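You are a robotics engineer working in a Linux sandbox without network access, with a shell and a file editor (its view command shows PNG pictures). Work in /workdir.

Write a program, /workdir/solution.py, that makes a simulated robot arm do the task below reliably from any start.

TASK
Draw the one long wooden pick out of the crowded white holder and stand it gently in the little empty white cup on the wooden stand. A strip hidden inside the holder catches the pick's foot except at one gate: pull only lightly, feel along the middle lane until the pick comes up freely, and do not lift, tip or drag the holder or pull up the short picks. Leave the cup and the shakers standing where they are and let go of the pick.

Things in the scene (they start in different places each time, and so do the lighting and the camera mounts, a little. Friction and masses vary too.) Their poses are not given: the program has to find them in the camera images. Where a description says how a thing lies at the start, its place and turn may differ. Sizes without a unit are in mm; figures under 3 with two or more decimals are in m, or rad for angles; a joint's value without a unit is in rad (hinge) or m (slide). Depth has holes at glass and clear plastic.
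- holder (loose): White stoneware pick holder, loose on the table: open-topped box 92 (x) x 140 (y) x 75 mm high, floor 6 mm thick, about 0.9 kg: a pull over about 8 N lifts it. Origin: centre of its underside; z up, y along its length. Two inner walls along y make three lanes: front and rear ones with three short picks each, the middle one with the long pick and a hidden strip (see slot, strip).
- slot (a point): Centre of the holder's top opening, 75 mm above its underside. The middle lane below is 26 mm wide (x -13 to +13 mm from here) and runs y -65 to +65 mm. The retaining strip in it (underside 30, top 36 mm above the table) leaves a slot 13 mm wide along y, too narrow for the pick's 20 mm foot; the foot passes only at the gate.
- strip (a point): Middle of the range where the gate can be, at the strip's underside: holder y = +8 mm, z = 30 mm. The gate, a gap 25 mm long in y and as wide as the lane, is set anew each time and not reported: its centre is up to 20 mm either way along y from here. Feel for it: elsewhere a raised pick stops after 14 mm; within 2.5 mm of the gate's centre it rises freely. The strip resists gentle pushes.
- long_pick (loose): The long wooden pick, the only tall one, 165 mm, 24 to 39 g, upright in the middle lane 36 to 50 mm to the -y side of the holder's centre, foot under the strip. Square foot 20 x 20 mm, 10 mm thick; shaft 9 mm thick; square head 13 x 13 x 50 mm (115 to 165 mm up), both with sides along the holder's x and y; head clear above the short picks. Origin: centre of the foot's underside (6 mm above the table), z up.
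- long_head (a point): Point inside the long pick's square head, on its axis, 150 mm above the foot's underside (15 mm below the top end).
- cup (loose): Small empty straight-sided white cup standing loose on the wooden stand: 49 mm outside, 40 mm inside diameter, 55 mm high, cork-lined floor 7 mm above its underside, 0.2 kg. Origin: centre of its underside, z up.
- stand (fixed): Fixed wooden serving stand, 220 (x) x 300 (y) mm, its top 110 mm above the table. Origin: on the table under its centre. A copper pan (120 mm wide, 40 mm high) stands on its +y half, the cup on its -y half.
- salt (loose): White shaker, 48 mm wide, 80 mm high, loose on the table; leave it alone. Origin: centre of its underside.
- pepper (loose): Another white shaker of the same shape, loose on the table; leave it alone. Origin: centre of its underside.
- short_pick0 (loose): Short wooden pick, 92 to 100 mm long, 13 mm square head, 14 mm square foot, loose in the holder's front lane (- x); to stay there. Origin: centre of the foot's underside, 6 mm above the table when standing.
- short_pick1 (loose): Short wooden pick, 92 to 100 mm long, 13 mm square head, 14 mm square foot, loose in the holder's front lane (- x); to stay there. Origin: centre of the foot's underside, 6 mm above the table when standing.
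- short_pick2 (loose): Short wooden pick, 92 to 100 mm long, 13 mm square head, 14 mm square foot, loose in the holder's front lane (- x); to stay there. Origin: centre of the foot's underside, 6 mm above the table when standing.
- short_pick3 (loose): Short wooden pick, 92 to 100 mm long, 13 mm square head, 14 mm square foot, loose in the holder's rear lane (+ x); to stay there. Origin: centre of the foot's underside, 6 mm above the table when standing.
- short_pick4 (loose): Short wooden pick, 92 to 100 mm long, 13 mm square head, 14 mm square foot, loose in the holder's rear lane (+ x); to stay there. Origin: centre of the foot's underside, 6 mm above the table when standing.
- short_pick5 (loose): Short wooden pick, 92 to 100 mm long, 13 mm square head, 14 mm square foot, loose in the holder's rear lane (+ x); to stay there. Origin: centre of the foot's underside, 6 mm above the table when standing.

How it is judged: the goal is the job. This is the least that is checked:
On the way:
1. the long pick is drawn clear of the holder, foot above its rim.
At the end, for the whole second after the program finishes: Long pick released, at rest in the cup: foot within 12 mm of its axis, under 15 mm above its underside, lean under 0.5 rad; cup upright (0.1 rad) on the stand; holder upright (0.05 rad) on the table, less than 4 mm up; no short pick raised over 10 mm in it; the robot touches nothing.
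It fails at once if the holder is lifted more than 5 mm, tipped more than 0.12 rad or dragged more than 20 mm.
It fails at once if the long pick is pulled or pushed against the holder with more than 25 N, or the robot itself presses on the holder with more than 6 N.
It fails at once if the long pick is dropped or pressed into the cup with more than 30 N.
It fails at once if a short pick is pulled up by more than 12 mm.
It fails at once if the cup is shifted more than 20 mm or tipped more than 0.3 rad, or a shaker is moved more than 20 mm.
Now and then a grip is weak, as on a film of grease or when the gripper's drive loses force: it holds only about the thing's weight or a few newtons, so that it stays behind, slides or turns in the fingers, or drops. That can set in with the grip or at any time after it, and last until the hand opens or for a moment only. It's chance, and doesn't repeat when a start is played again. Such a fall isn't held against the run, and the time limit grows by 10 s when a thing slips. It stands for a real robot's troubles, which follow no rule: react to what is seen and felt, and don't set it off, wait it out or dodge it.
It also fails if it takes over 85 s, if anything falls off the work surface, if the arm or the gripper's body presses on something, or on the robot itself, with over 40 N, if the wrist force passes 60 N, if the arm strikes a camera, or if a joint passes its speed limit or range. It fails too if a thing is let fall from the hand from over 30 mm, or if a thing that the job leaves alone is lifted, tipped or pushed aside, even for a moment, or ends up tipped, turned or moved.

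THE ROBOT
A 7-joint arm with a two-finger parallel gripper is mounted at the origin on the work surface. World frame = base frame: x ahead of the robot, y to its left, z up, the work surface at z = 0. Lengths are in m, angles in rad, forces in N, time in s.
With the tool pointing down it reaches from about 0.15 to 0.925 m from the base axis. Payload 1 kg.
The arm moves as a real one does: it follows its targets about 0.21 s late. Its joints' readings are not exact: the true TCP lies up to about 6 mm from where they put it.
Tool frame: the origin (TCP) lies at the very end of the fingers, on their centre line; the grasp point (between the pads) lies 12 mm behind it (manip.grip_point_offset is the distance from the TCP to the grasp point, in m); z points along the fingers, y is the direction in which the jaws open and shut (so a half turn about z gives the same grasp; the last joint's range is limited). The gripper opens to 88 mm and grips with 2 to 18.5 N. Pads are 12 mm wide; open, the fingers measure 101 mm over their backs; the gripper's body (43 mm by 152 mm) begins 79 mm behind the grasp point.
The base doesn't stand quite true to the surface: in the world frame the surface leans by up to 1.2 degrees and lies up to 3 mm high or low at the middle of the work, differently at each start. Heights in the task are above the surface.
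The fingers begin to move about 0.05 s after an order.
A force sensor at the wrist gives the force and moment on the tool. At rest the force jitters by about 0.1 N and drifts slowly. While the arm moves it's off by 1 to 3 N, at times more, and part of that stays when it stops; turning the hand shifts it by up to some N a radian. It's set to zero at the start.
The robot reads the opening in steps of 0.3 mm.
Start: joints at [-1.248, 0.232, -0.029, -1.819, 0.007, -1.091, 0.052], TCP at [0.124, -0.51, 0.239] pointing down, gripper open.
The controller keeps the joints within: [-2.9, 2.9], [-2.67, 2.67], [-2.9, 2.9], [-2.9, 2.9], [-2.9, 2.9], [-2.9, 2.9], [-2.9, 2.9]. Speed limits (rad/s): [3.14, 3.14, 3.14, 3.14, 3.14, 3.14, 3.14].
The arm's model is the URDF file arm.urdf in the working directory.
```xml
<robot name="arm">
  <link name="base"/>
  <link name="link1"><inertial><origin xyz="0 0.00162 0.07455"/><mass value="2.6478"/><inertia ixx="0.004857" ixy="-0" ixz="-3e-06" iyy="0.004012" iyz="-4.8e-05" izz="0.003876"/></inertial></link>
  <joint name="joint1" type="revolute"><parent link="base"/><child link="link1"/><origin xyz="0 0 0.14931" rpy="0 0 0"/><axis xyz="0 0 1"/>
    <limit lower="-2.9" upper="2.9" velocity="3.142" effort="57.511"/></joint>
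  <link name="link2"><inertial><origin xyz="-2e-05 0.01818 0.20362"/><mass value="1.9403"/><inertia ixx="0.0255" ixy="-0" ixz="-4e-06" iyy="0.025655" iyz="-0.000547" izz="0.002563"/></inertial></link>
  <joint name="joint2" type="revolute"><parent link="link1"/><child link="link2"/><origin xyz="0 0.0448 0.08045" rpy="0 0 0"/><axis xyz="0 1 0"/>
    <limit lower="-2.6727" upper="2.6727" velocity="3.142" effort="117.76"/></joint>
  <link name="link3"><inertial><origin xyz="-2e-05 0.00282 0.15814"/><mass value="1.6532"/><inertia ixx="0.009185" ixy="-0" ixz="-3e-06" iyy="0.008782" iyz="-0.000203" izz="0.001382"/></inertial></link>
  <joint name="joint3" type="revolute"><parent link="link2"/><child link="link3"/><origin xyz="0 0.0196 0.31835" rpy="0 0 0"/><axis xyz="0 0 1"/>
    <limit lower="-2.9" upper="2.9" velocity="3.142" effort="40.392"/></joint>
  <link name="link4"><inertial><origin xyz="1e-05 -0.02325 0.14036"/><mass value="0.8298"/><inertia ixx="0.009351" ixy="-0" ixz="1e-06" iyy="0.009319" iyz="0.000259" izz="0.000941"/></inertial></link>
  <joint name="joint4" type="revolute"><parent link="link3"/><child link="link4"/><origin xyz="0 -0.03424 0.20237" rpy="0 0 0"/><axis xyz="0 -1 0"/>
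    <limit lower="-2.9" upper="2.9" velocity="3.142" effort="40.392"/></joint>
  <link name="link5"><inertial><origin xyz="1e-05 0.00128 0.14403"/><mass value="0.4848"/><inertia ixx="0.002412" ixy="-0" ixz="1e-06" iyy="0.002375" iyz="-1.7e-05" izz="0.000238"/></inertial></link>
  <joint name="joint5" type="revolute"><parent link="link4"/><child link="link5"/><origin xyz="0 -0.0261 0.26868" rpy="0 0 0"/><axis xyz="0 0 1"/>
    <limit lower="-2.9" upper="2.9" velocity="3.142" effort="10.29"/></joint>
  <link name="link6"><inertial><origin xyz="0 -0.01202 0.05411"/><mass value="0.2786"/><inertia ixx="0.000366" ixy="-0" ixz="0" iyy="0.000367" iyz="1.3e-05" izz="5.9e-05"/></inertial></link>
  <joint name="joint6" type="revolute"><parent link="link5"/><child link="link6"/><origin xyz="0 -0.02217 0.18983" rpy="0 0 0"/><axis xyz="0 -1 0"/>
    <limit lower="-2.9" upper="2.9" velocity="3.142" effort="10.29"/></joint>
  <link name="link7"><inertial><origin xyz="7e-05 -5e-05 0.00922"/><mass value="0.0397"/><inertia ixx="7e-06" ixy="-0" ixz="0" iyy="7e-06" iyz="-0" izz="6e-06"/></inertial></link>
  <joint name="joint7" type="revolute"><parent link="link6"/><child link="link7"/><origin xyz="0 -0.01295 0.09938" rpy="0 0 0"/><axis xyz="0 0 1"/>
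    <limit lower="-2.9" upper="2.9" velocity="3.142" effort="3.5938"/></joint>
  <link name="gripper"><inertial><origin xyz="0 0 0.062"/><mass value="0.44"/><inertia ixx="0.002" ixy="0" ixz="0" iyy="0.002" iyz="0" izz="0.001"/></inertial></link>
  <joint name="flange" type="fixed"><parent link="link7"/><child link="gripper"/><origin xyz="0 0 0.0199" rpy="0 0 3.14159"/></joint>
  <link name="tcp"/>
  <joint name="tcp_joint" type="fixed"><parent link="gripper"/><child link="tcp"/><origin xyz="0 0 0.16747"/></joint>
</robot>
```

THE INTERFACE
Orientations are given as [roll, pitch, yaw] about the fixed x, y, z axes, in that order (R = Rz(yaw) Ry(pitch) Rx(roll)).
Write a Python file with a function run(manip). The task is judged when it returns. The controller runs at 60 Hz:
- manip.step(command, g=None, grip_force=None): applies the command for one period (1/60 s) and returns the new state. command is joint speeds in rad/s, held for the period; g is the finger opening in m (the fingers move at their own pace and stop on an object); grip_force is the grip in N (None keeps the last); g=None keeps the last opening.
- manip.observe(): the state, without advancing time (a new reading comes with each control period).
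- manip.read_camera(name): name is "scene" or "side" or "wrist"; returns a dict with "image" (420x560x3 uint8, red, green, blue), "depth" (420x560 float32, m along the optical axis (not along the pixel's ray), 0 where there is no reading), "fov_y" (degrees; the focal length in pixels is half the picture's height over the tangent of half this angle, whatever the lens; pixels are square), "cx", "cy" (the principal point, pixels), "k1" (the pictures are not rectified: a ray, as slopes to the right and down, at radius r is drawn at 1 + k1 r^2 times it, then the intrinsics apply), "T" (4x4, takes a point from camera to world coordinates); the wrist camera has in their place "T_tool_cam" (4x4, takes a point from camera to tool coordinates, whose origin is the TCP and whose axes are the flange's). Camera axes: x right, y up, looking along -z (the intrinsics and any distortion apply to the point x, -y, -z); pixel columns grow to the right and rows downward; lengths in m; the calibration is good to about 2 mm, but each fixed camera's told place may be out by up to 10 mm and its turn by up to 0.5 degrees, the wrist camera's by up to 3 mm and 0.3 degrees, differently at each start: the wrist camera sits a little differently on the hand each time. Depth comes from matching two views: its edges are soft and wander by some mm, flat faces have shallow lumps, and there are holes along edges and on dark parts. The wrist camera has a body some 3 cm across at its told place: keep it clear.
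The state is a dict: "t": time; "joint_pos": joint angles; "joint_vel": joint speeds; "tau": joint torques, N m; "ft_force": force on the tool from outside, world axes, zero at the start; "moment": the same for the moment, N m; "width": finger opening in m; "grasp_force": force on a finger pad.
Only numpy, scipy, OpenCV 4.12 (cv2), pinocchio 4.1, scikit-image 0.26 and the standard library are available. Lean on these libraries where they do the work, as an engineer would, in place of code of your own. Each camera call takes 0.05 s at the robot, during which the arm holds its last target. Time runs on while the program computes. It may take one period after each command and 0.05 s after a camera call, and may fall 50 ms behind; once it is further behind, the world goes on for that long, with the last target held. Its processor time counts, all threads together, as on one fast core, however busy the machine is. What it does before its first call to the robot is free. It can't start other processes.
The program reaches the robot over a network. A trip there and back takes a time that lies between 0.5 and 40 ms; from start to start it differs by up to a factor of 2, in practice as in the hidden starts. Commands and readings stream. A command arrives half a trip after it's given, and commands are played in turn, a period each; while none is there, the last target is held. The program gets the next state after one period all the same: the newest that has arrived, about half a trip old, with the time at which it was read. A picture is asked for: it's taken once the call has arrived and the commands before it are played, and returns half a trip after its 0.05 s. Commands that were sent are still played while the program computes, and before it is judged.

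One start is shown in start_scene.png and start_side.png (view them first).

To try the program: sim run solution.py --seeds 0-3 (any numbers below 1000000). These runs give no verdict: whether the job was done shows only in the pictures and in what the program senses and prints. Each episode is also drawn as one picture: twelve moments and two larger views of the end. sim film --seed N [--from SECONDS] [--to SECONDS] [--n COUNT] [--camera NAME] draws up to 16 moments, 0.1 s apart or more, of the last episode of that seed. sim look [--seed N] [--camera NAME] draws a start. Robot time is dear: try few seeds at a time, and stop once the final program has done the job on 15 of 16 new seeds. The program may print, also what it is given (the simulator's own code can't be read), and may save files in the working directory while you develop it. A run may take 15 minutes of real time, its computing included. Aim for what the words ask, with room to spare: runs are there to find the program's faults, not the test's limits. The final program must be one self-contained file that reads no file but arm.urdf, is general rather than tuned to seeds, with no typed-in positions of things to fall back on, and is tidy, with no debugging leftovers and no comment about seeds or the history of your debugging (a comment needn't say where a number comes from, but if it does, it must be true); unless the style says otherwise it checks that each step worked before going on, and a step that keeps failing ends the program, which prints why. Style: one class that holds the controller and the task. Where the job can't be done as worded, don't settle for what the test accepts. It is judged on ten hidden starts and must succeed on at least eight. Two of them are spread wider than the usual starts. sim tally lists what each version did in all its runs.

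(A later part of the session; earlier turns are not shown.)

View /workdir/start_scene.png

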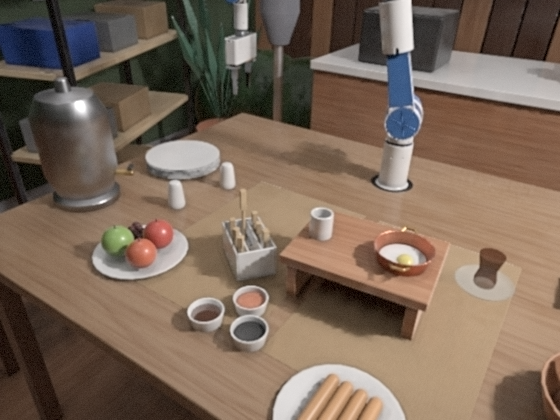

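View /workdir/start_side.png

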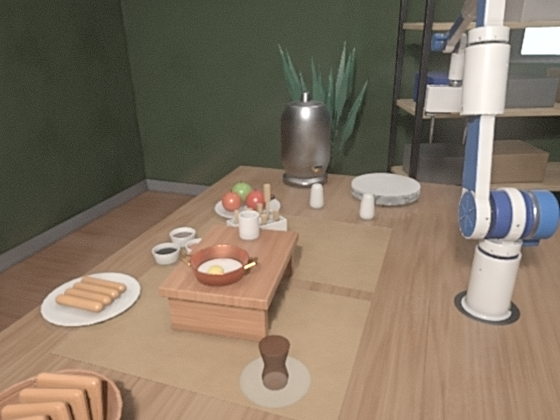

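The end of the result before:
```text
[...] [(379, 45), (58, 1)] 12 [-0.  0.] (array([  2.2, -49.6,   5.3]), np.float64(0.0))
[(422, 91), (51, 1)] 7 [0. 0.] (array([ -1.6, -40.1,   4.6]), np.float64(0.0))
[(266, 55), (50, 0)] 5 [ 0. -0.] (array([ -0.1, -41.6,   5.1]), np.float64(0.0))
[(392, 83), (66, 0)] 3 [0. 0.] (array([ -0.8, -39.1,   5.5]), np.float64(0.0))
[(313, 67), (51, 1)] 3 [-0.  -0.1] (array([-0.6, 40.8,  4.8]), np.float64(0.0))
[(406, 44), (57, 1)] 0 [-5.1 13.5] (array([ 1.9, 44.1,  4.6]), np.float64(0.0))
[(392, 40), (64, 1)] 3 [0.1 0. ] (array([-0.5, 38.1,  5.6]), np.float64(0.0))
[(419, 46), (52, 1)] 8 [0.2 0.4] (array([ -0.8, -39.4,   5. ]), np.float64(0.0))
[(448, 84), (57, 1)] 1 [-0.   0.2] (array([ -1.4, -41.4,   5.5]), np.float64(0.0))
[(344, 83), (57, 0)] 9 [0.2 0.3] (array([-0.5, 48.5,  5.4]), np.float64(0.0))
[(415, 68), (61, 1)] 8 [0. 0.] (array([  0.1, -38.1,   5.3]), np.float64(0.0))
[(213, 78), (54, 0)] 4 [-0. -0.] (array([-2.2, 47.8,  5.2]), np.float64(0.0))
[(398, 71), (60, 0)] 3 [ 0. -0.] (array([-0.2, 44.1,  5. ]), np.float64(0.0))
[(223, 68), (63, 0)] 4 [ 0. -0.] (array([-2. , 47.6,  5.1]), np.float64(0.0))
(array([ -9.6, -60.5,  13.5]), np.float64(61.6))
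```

```bash
cd /workdir; md5sum solution.py; sim run solution.py --seeds 100-107
```

```text
53ff7209953ee641a9140111476d075c  solution.py
seed 100: ran (44.69 s, 0.57 s of it while the program computed)
  peaks (forces smoothed over 0.04 s; joint_speed as a share of its limit): {'wrist_N': 2.17, 'joint_speed': 0.56}
  printed:
     29.1 s: gate felt at y = 26.9 mm
     43.3 s: the pick stands in the cup
seed 101: ran (37.73 s, 0.49 s of it while the program computed)
  peaks (forces smoothed over 0.04 s; joint_speed as a share of its limit): {'wrist_N': 2.58, 'joint_speed': 0.55}
  printed:
     21.8 s: gate felt at y = -0.4 mm
     36.4 s: the pick stands in the cup
seed 102: ran (41.44 s, 0.58 s of it while the program computed)
  peaks (forces smoothed over 0.04 s; joint_speed as a share of its limit): {'wrist_N': 2.67, 'joint_speed': 0.55}
  printed:
     25.8 s: gate felt at y = 14.5 mm
     40.1 s: the pick stands in the cup
seed 103: ran (43.98 s, 1.12 s of it while the program computed)
  peaks (forces smoothed over 0.04 s; joint_speed as a share of its limit): {'wrist_N': 2.42, 'joint_speed': 0.51}
  printed:
     27.6 s: gate felt at y = 22.2 mm
     42.5 s: the pick stands in the cup
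seed 104: ran (39.8 s, 0.61 s of it while the program computed)
  peaks (forces smoothed over 0.04 s; joint_speed as a share of its limit): {'wrist_N': 2.53, 'joint_speed': 0.55}
  printed:
     23.4 s: gate felt at y = 3.1 mm
     38.5 s: the pick stands in the cup
seed 105: ran (37.74 s, 0.53 s of it while the program computed)
  peaks (forces smoothed over 0.04 s; joint_speed as a share of its limit): {'wrist_N': 2.87, 'joint_speed': 0.51}
  printed:
     22.8 s: gate felt at y = 3.7 mm
     36.3 s: the pick stands in the cup
seed 106: ran (61.24 s, 0.99 s of it while the program computed)
  peaks (forces smoothed over 0.04 s; joint_speed as a share of its limit): {'wrist_N': 4.24, 'joint_speed': 0.38}
  printed:
     17.5 s: the pick slipped in the fingers
     45.1 s: gate felt at y = 26.4 mm
     59.8 s: the pick stands in the cup
seed 107: ran (39.21 s, 0.75 s of it while the program computed)
  peaks (forces smoothed over 0.04 s; joint_speed as a share of its limit): {'wrist_N': 2.71, 'joint_speed': 0.56}
  printed:
     24.3 s: gate felt at y = 8.6 mm
     37.8 s: the pick stands in the cup
seed 100 drawn, picture: /workdir/pics/film_46_100.png
seed 101 drawn, picture: /workdir/pics/film_46_101.png
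seed 102 drawn, picture: /workdir/pics/film_46_102.png
seed 103 drawn, picture: /workdir/pics/film_46_103.png
seed 104 drawn, picture: /workdir/pics/film_46_104.png
seed 105 drawn, picture: /workdir/pics/film_46_105.png
seed 106 drawn, picture: /workdir/pics/film_46_106.png
seed 107 drawn, picture: /workdir/pics/film_46_107.png
8 run
```

```bash
cd /workdir; sim run solution.py --seeds 108-115; python - <<'E'
import cv2,glob,numpy as np
for k,r in enumerate((range(100,108),range(108,116))):
    t=[]
    for s in r:
        im=cv2.imread(sorted(glob.glob(f'pics/film_*_{s}.png'))[-1])
        a=np.hstack([np.vstack([im[:225,:300],im[450:675,900:]]),im[675:,600:]]);cv2.putText(a,str(s),(310,50),0,1,(0,255,255),2);t.append(a)
    cv2.imwrite(f'e{k}.png',np.vstack([np.hstack(t[i:i+2]) for i in range(0,8,2)]))
E
```

View /workdir/e0.png

View /workdir/e1.png

```text
seed 108: ran (37.76 s, 1.12 s of it while the program computed)
  peaks (forces smoothed over 0.04 s; joint_speed as a share of its limit): {'wrist_N': 2.7, 'joint_speed': 0.54}
  printed:
     21.5 s: gate felt at y = -1.8 mm
     36.3 s: the pick stands in the cup
seed 109: ran (40.01 s, 0.97 s of it while the program computed)
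  peaks (forces smoothed over 0.04 s; joint_speed as a share of its limit): {'wrist_N': 4.05, 'joint_speed': 0.3}
  printed:
     24.8 s: gate felt at y = 11.4 mm
     38.7 s: the pick stands in the cup
seed 110: ran (37.02 s, 1.1 s of it while the program computed)
  peaks (forces smoothed over 0.04 s; joint_speed as a share of its limit): {'wrist_N': 3.16, 'joint_speed': 0.3}
  printed:
     21.5 s: gate felt at y = -2.6 mm
     35.7 s: the pick stands in the cup
seed 111: ran (43.05 s, 0.84 s of it while the program computed)
  peaks (forces smoothed over 0.04 s; joint_speed as a share of its limit): {'wrist_N': 2.84, 'joint_speed': 0.57}
  printed:
     27.2 s: gate felt at y = 18.3 mm
     41.6 s: the pick stands in the cup
seed 112: ran (35.42 s, 0.51 s of it while the program computed)
  peaks (forces smoothed over 0.04 s; joint_speed as a share of its limit): {'wrist_N': 2.45, 'joint_speed': 0.55}
  printed:
     19.8 s: gate felt at y = -9.3 mm
     34.1 s: the pick stands in the cup
seed 113: ran (41.09 s, 0.39 s of it while the program computed)
  peaks (forces smoothed over 0.04 s; joint_speed as a share of its limit): {'wrist_N': 4.69, 'joint_speed': 0.57}
  printed:
     25.8 s: gate felt at y = 4.9 mm
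     39.7 s: the pick stands in the cup
seed 114: ran (39.68 s, 0.39 s of it while the program computed)
  peaks (forces smoothed over 0.04 s; joint_speed as a share of its limit): {'wrist_N': 2.15, 'joint_speed': 0.43}
  printed:
     24.1 s: gate felt at y = 12.4 mm
     38.3 s: the pick stands in the cup
seed 115: ran (44.98 s, 1.11 s of it while the program computed)
  peaks (forces smoothed over 0.04 s; joint_speed as a share of its limit): {'wrist_N': 2.99, 'joint_speed': 0.49}
  printed:
     10.8 s: the grip has lost its force
     29.0 s: gate felt at y = -11.9 mm
     43.6 s: the pick stands in the cup
seed 108 drawn, picture: /workdir/pics/film_54_108.png
seed 109 drawn, picture: /workdir/pics/film_54_109.png
seed 110 drawn, picture: /workdir/pics/film_54_110.png
seed 111 drawn, picture: /workdir/pics/film_54_111.png
seed 112 drawn, picture: /workdir/pics/film_54_112.png
seed 113 drawn, picture: /workdir/pics/film_54_113.png
seed 114 drawn, picture: /workdir/pics/film_54_114.png
seed 115 drawn, picture: /workdir/pics/film_54_115.png
8 run
```

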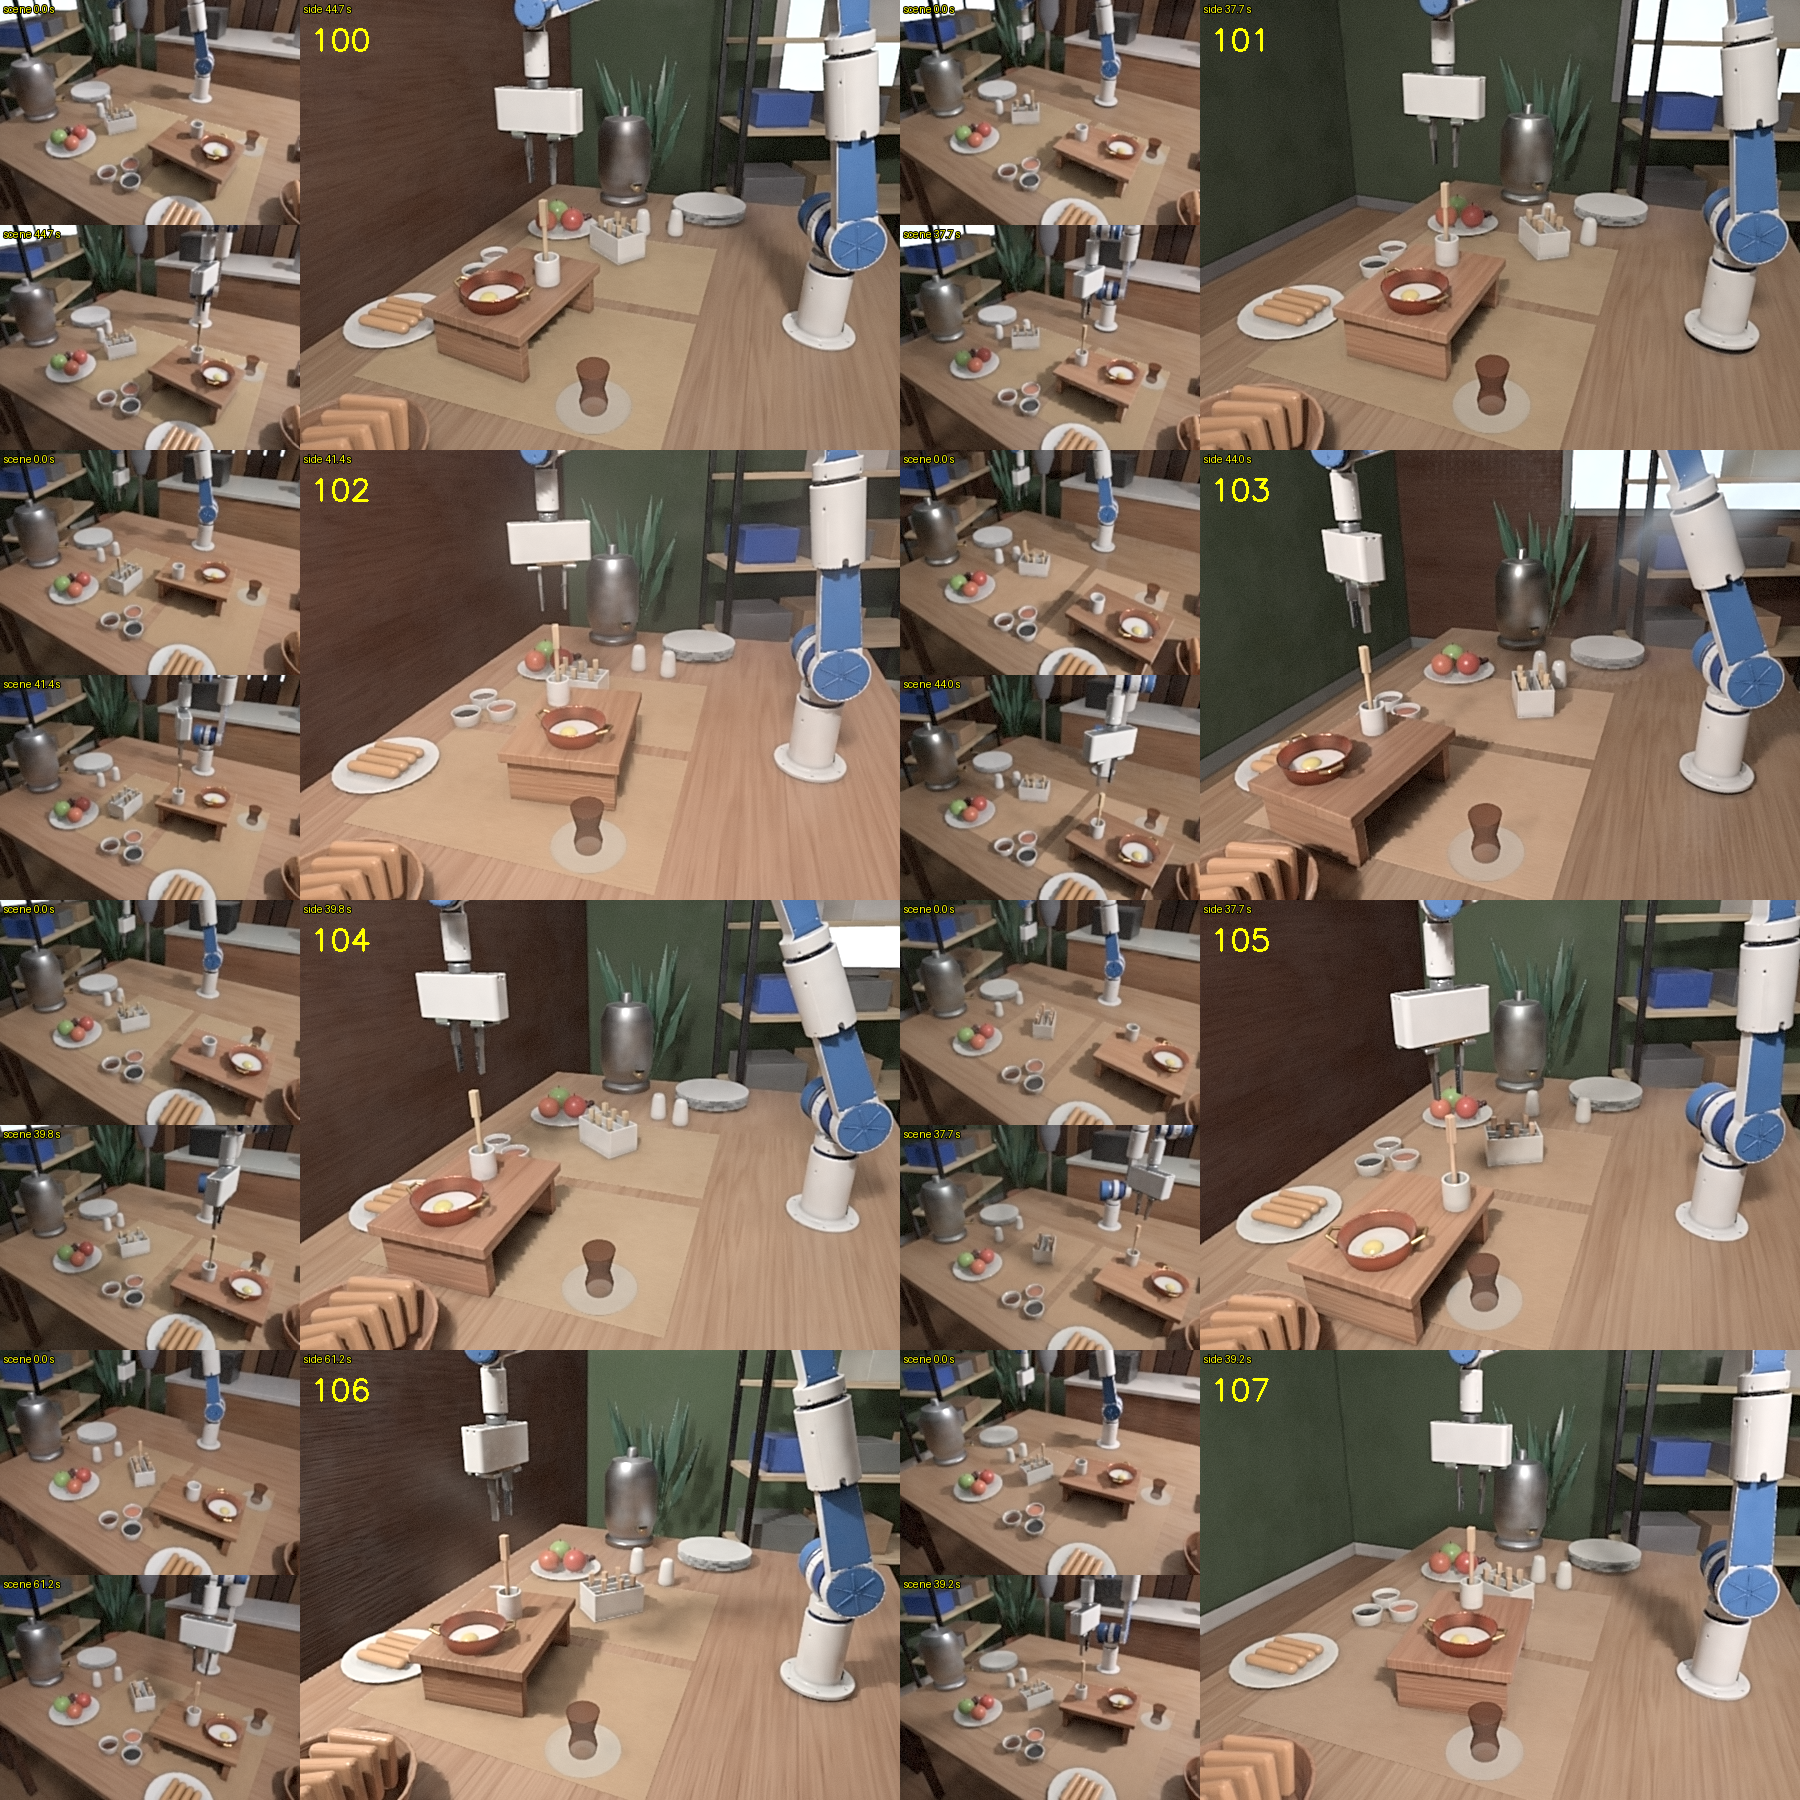

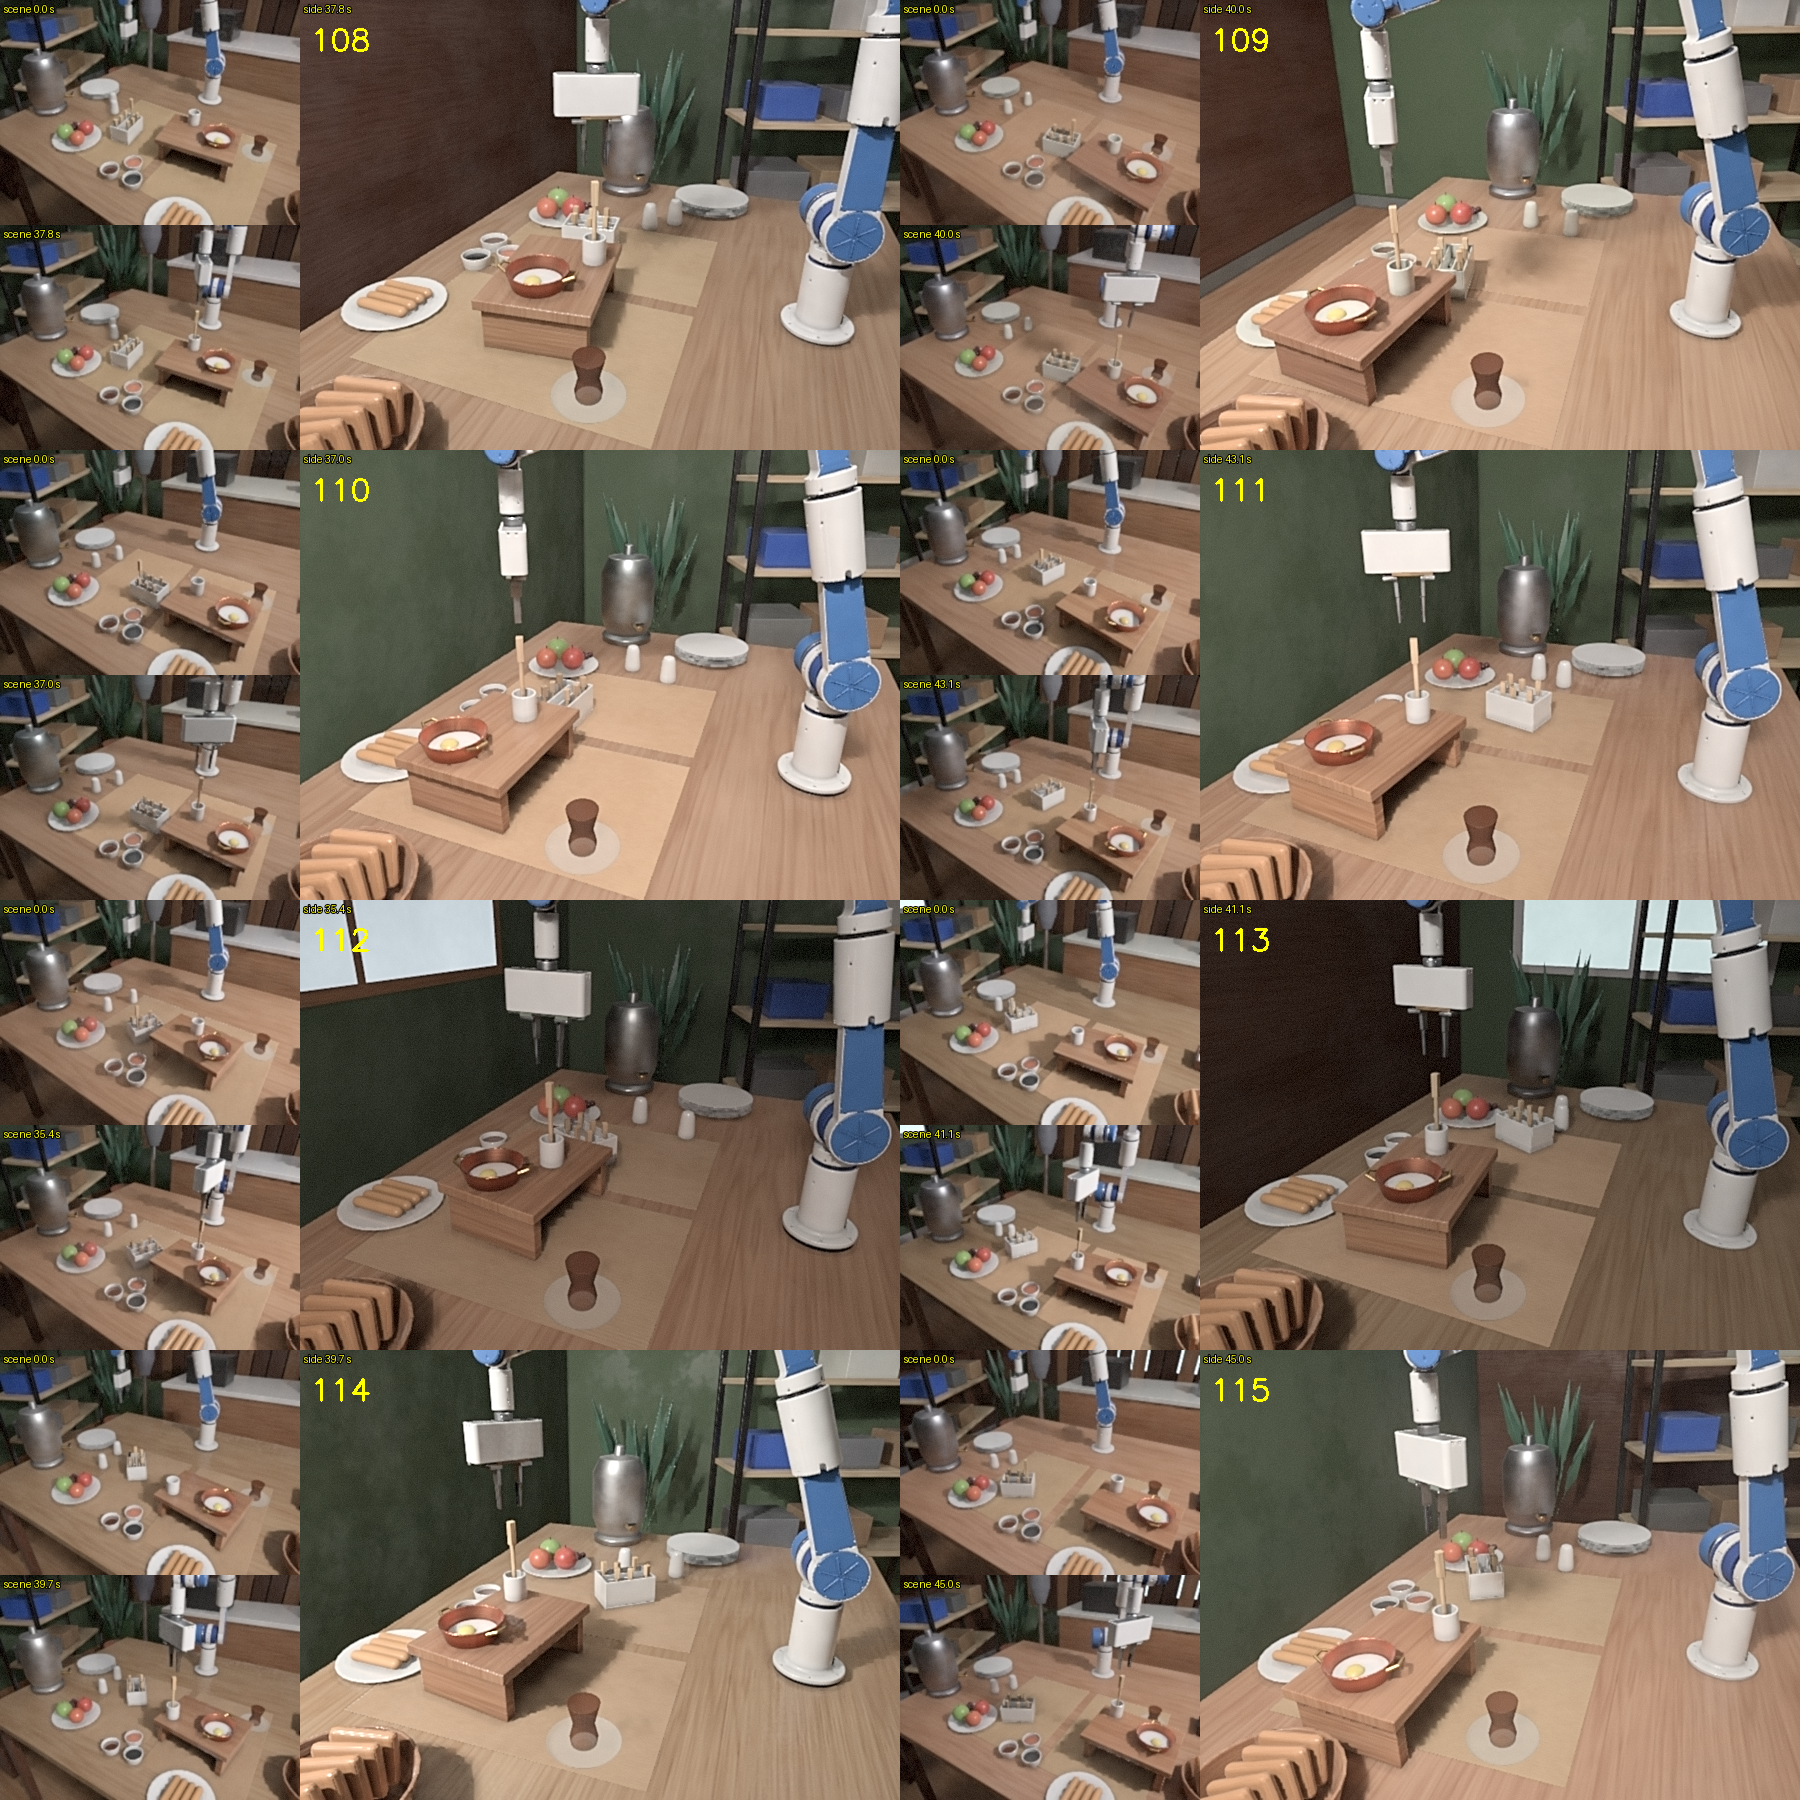

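```bash
cd /workdir; sim tally | tail -30; mkdir -p scratch; mv d e0.png e1.png m.png m2.png scratch/; for f in *.py; do [ $f != solution.py ] && mv $f scratch/; done; rm -rf __pycache__; md5sum solution.py; ls; grep -n -i -E "seed|todo|debug|pickle" solution.py
```

```text
version 1, grab.py: 4 runs, on seeds 0-3; peak wrist force 0 N, highest fall 0 mm, largest shift of a thing to be left alone 0 mm
version 2, t1.py: 3 runs, on seeds 0-2; peak wrist force 0 N, highest fall 0 mm, largest shift of a thing to be left alone 0 mm
version 3, t2.py: 2 runs, on seeds 3-4; peak wrist force 7 N, highest fall 0 mm, largest shift of a thing to be left alone 2 mm
version 4, dev.py: 2 runs, on seeds 3-4; peak wrist force 6 N, highest fall 0 mm, largest shift of a thing to be left alone 0 mm
version 5, dev.py: 3 runs, on seeds 3-5; peak wrist force 4 N, highest fall 0 mm, largest shift of a thing to be left alone 0 mm
version 6, drop.py: 2 runs, on seeds 6-7; peak wrist force 3 N, highest fall 162 mm, largest shift of a thing to be left alone 0 mm
version 7, dev.py: 8 runs, on seeds 8-15; peak wrist force 3 N, highest fall 0 mm, largest shift of a thing to be left alone 0 mm
version 8, drop2.py: 4 runs, on seeds 16-19; peak wrist force 6 N, highest fall 89 mm, largest shift of a thing to be left alone 15 mm
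version 9, drop2.py: 4 runs, on seeds 17-20; peak wrist force 3 N, highest fall 76 mm, largest shift of a thing to be left alone 2 mm
version 10, drop.py: 3 runs, on seeds 21-23; peak wrist force 3 N, highest fall 176 mm, largest shift of a thing to be left alone 0 mm
version 11, drop.py: 3 runs, on seeds 21-23; peak wrist force 3 N, highest fall 176 mm, largest shift of a thing to be left alone 0 mm
version 12, solution.py as it stands: 16 runs, on seeds 100-115; peak wrist force 5 N, highest fall 0 mm, largest shift of a thing to be left alone 0 mm
53ff7209953ee641a9140111476d075c  solution.py
arm.urdf
pics
scratch
solution.py
start_scene.png
start_side.png
```

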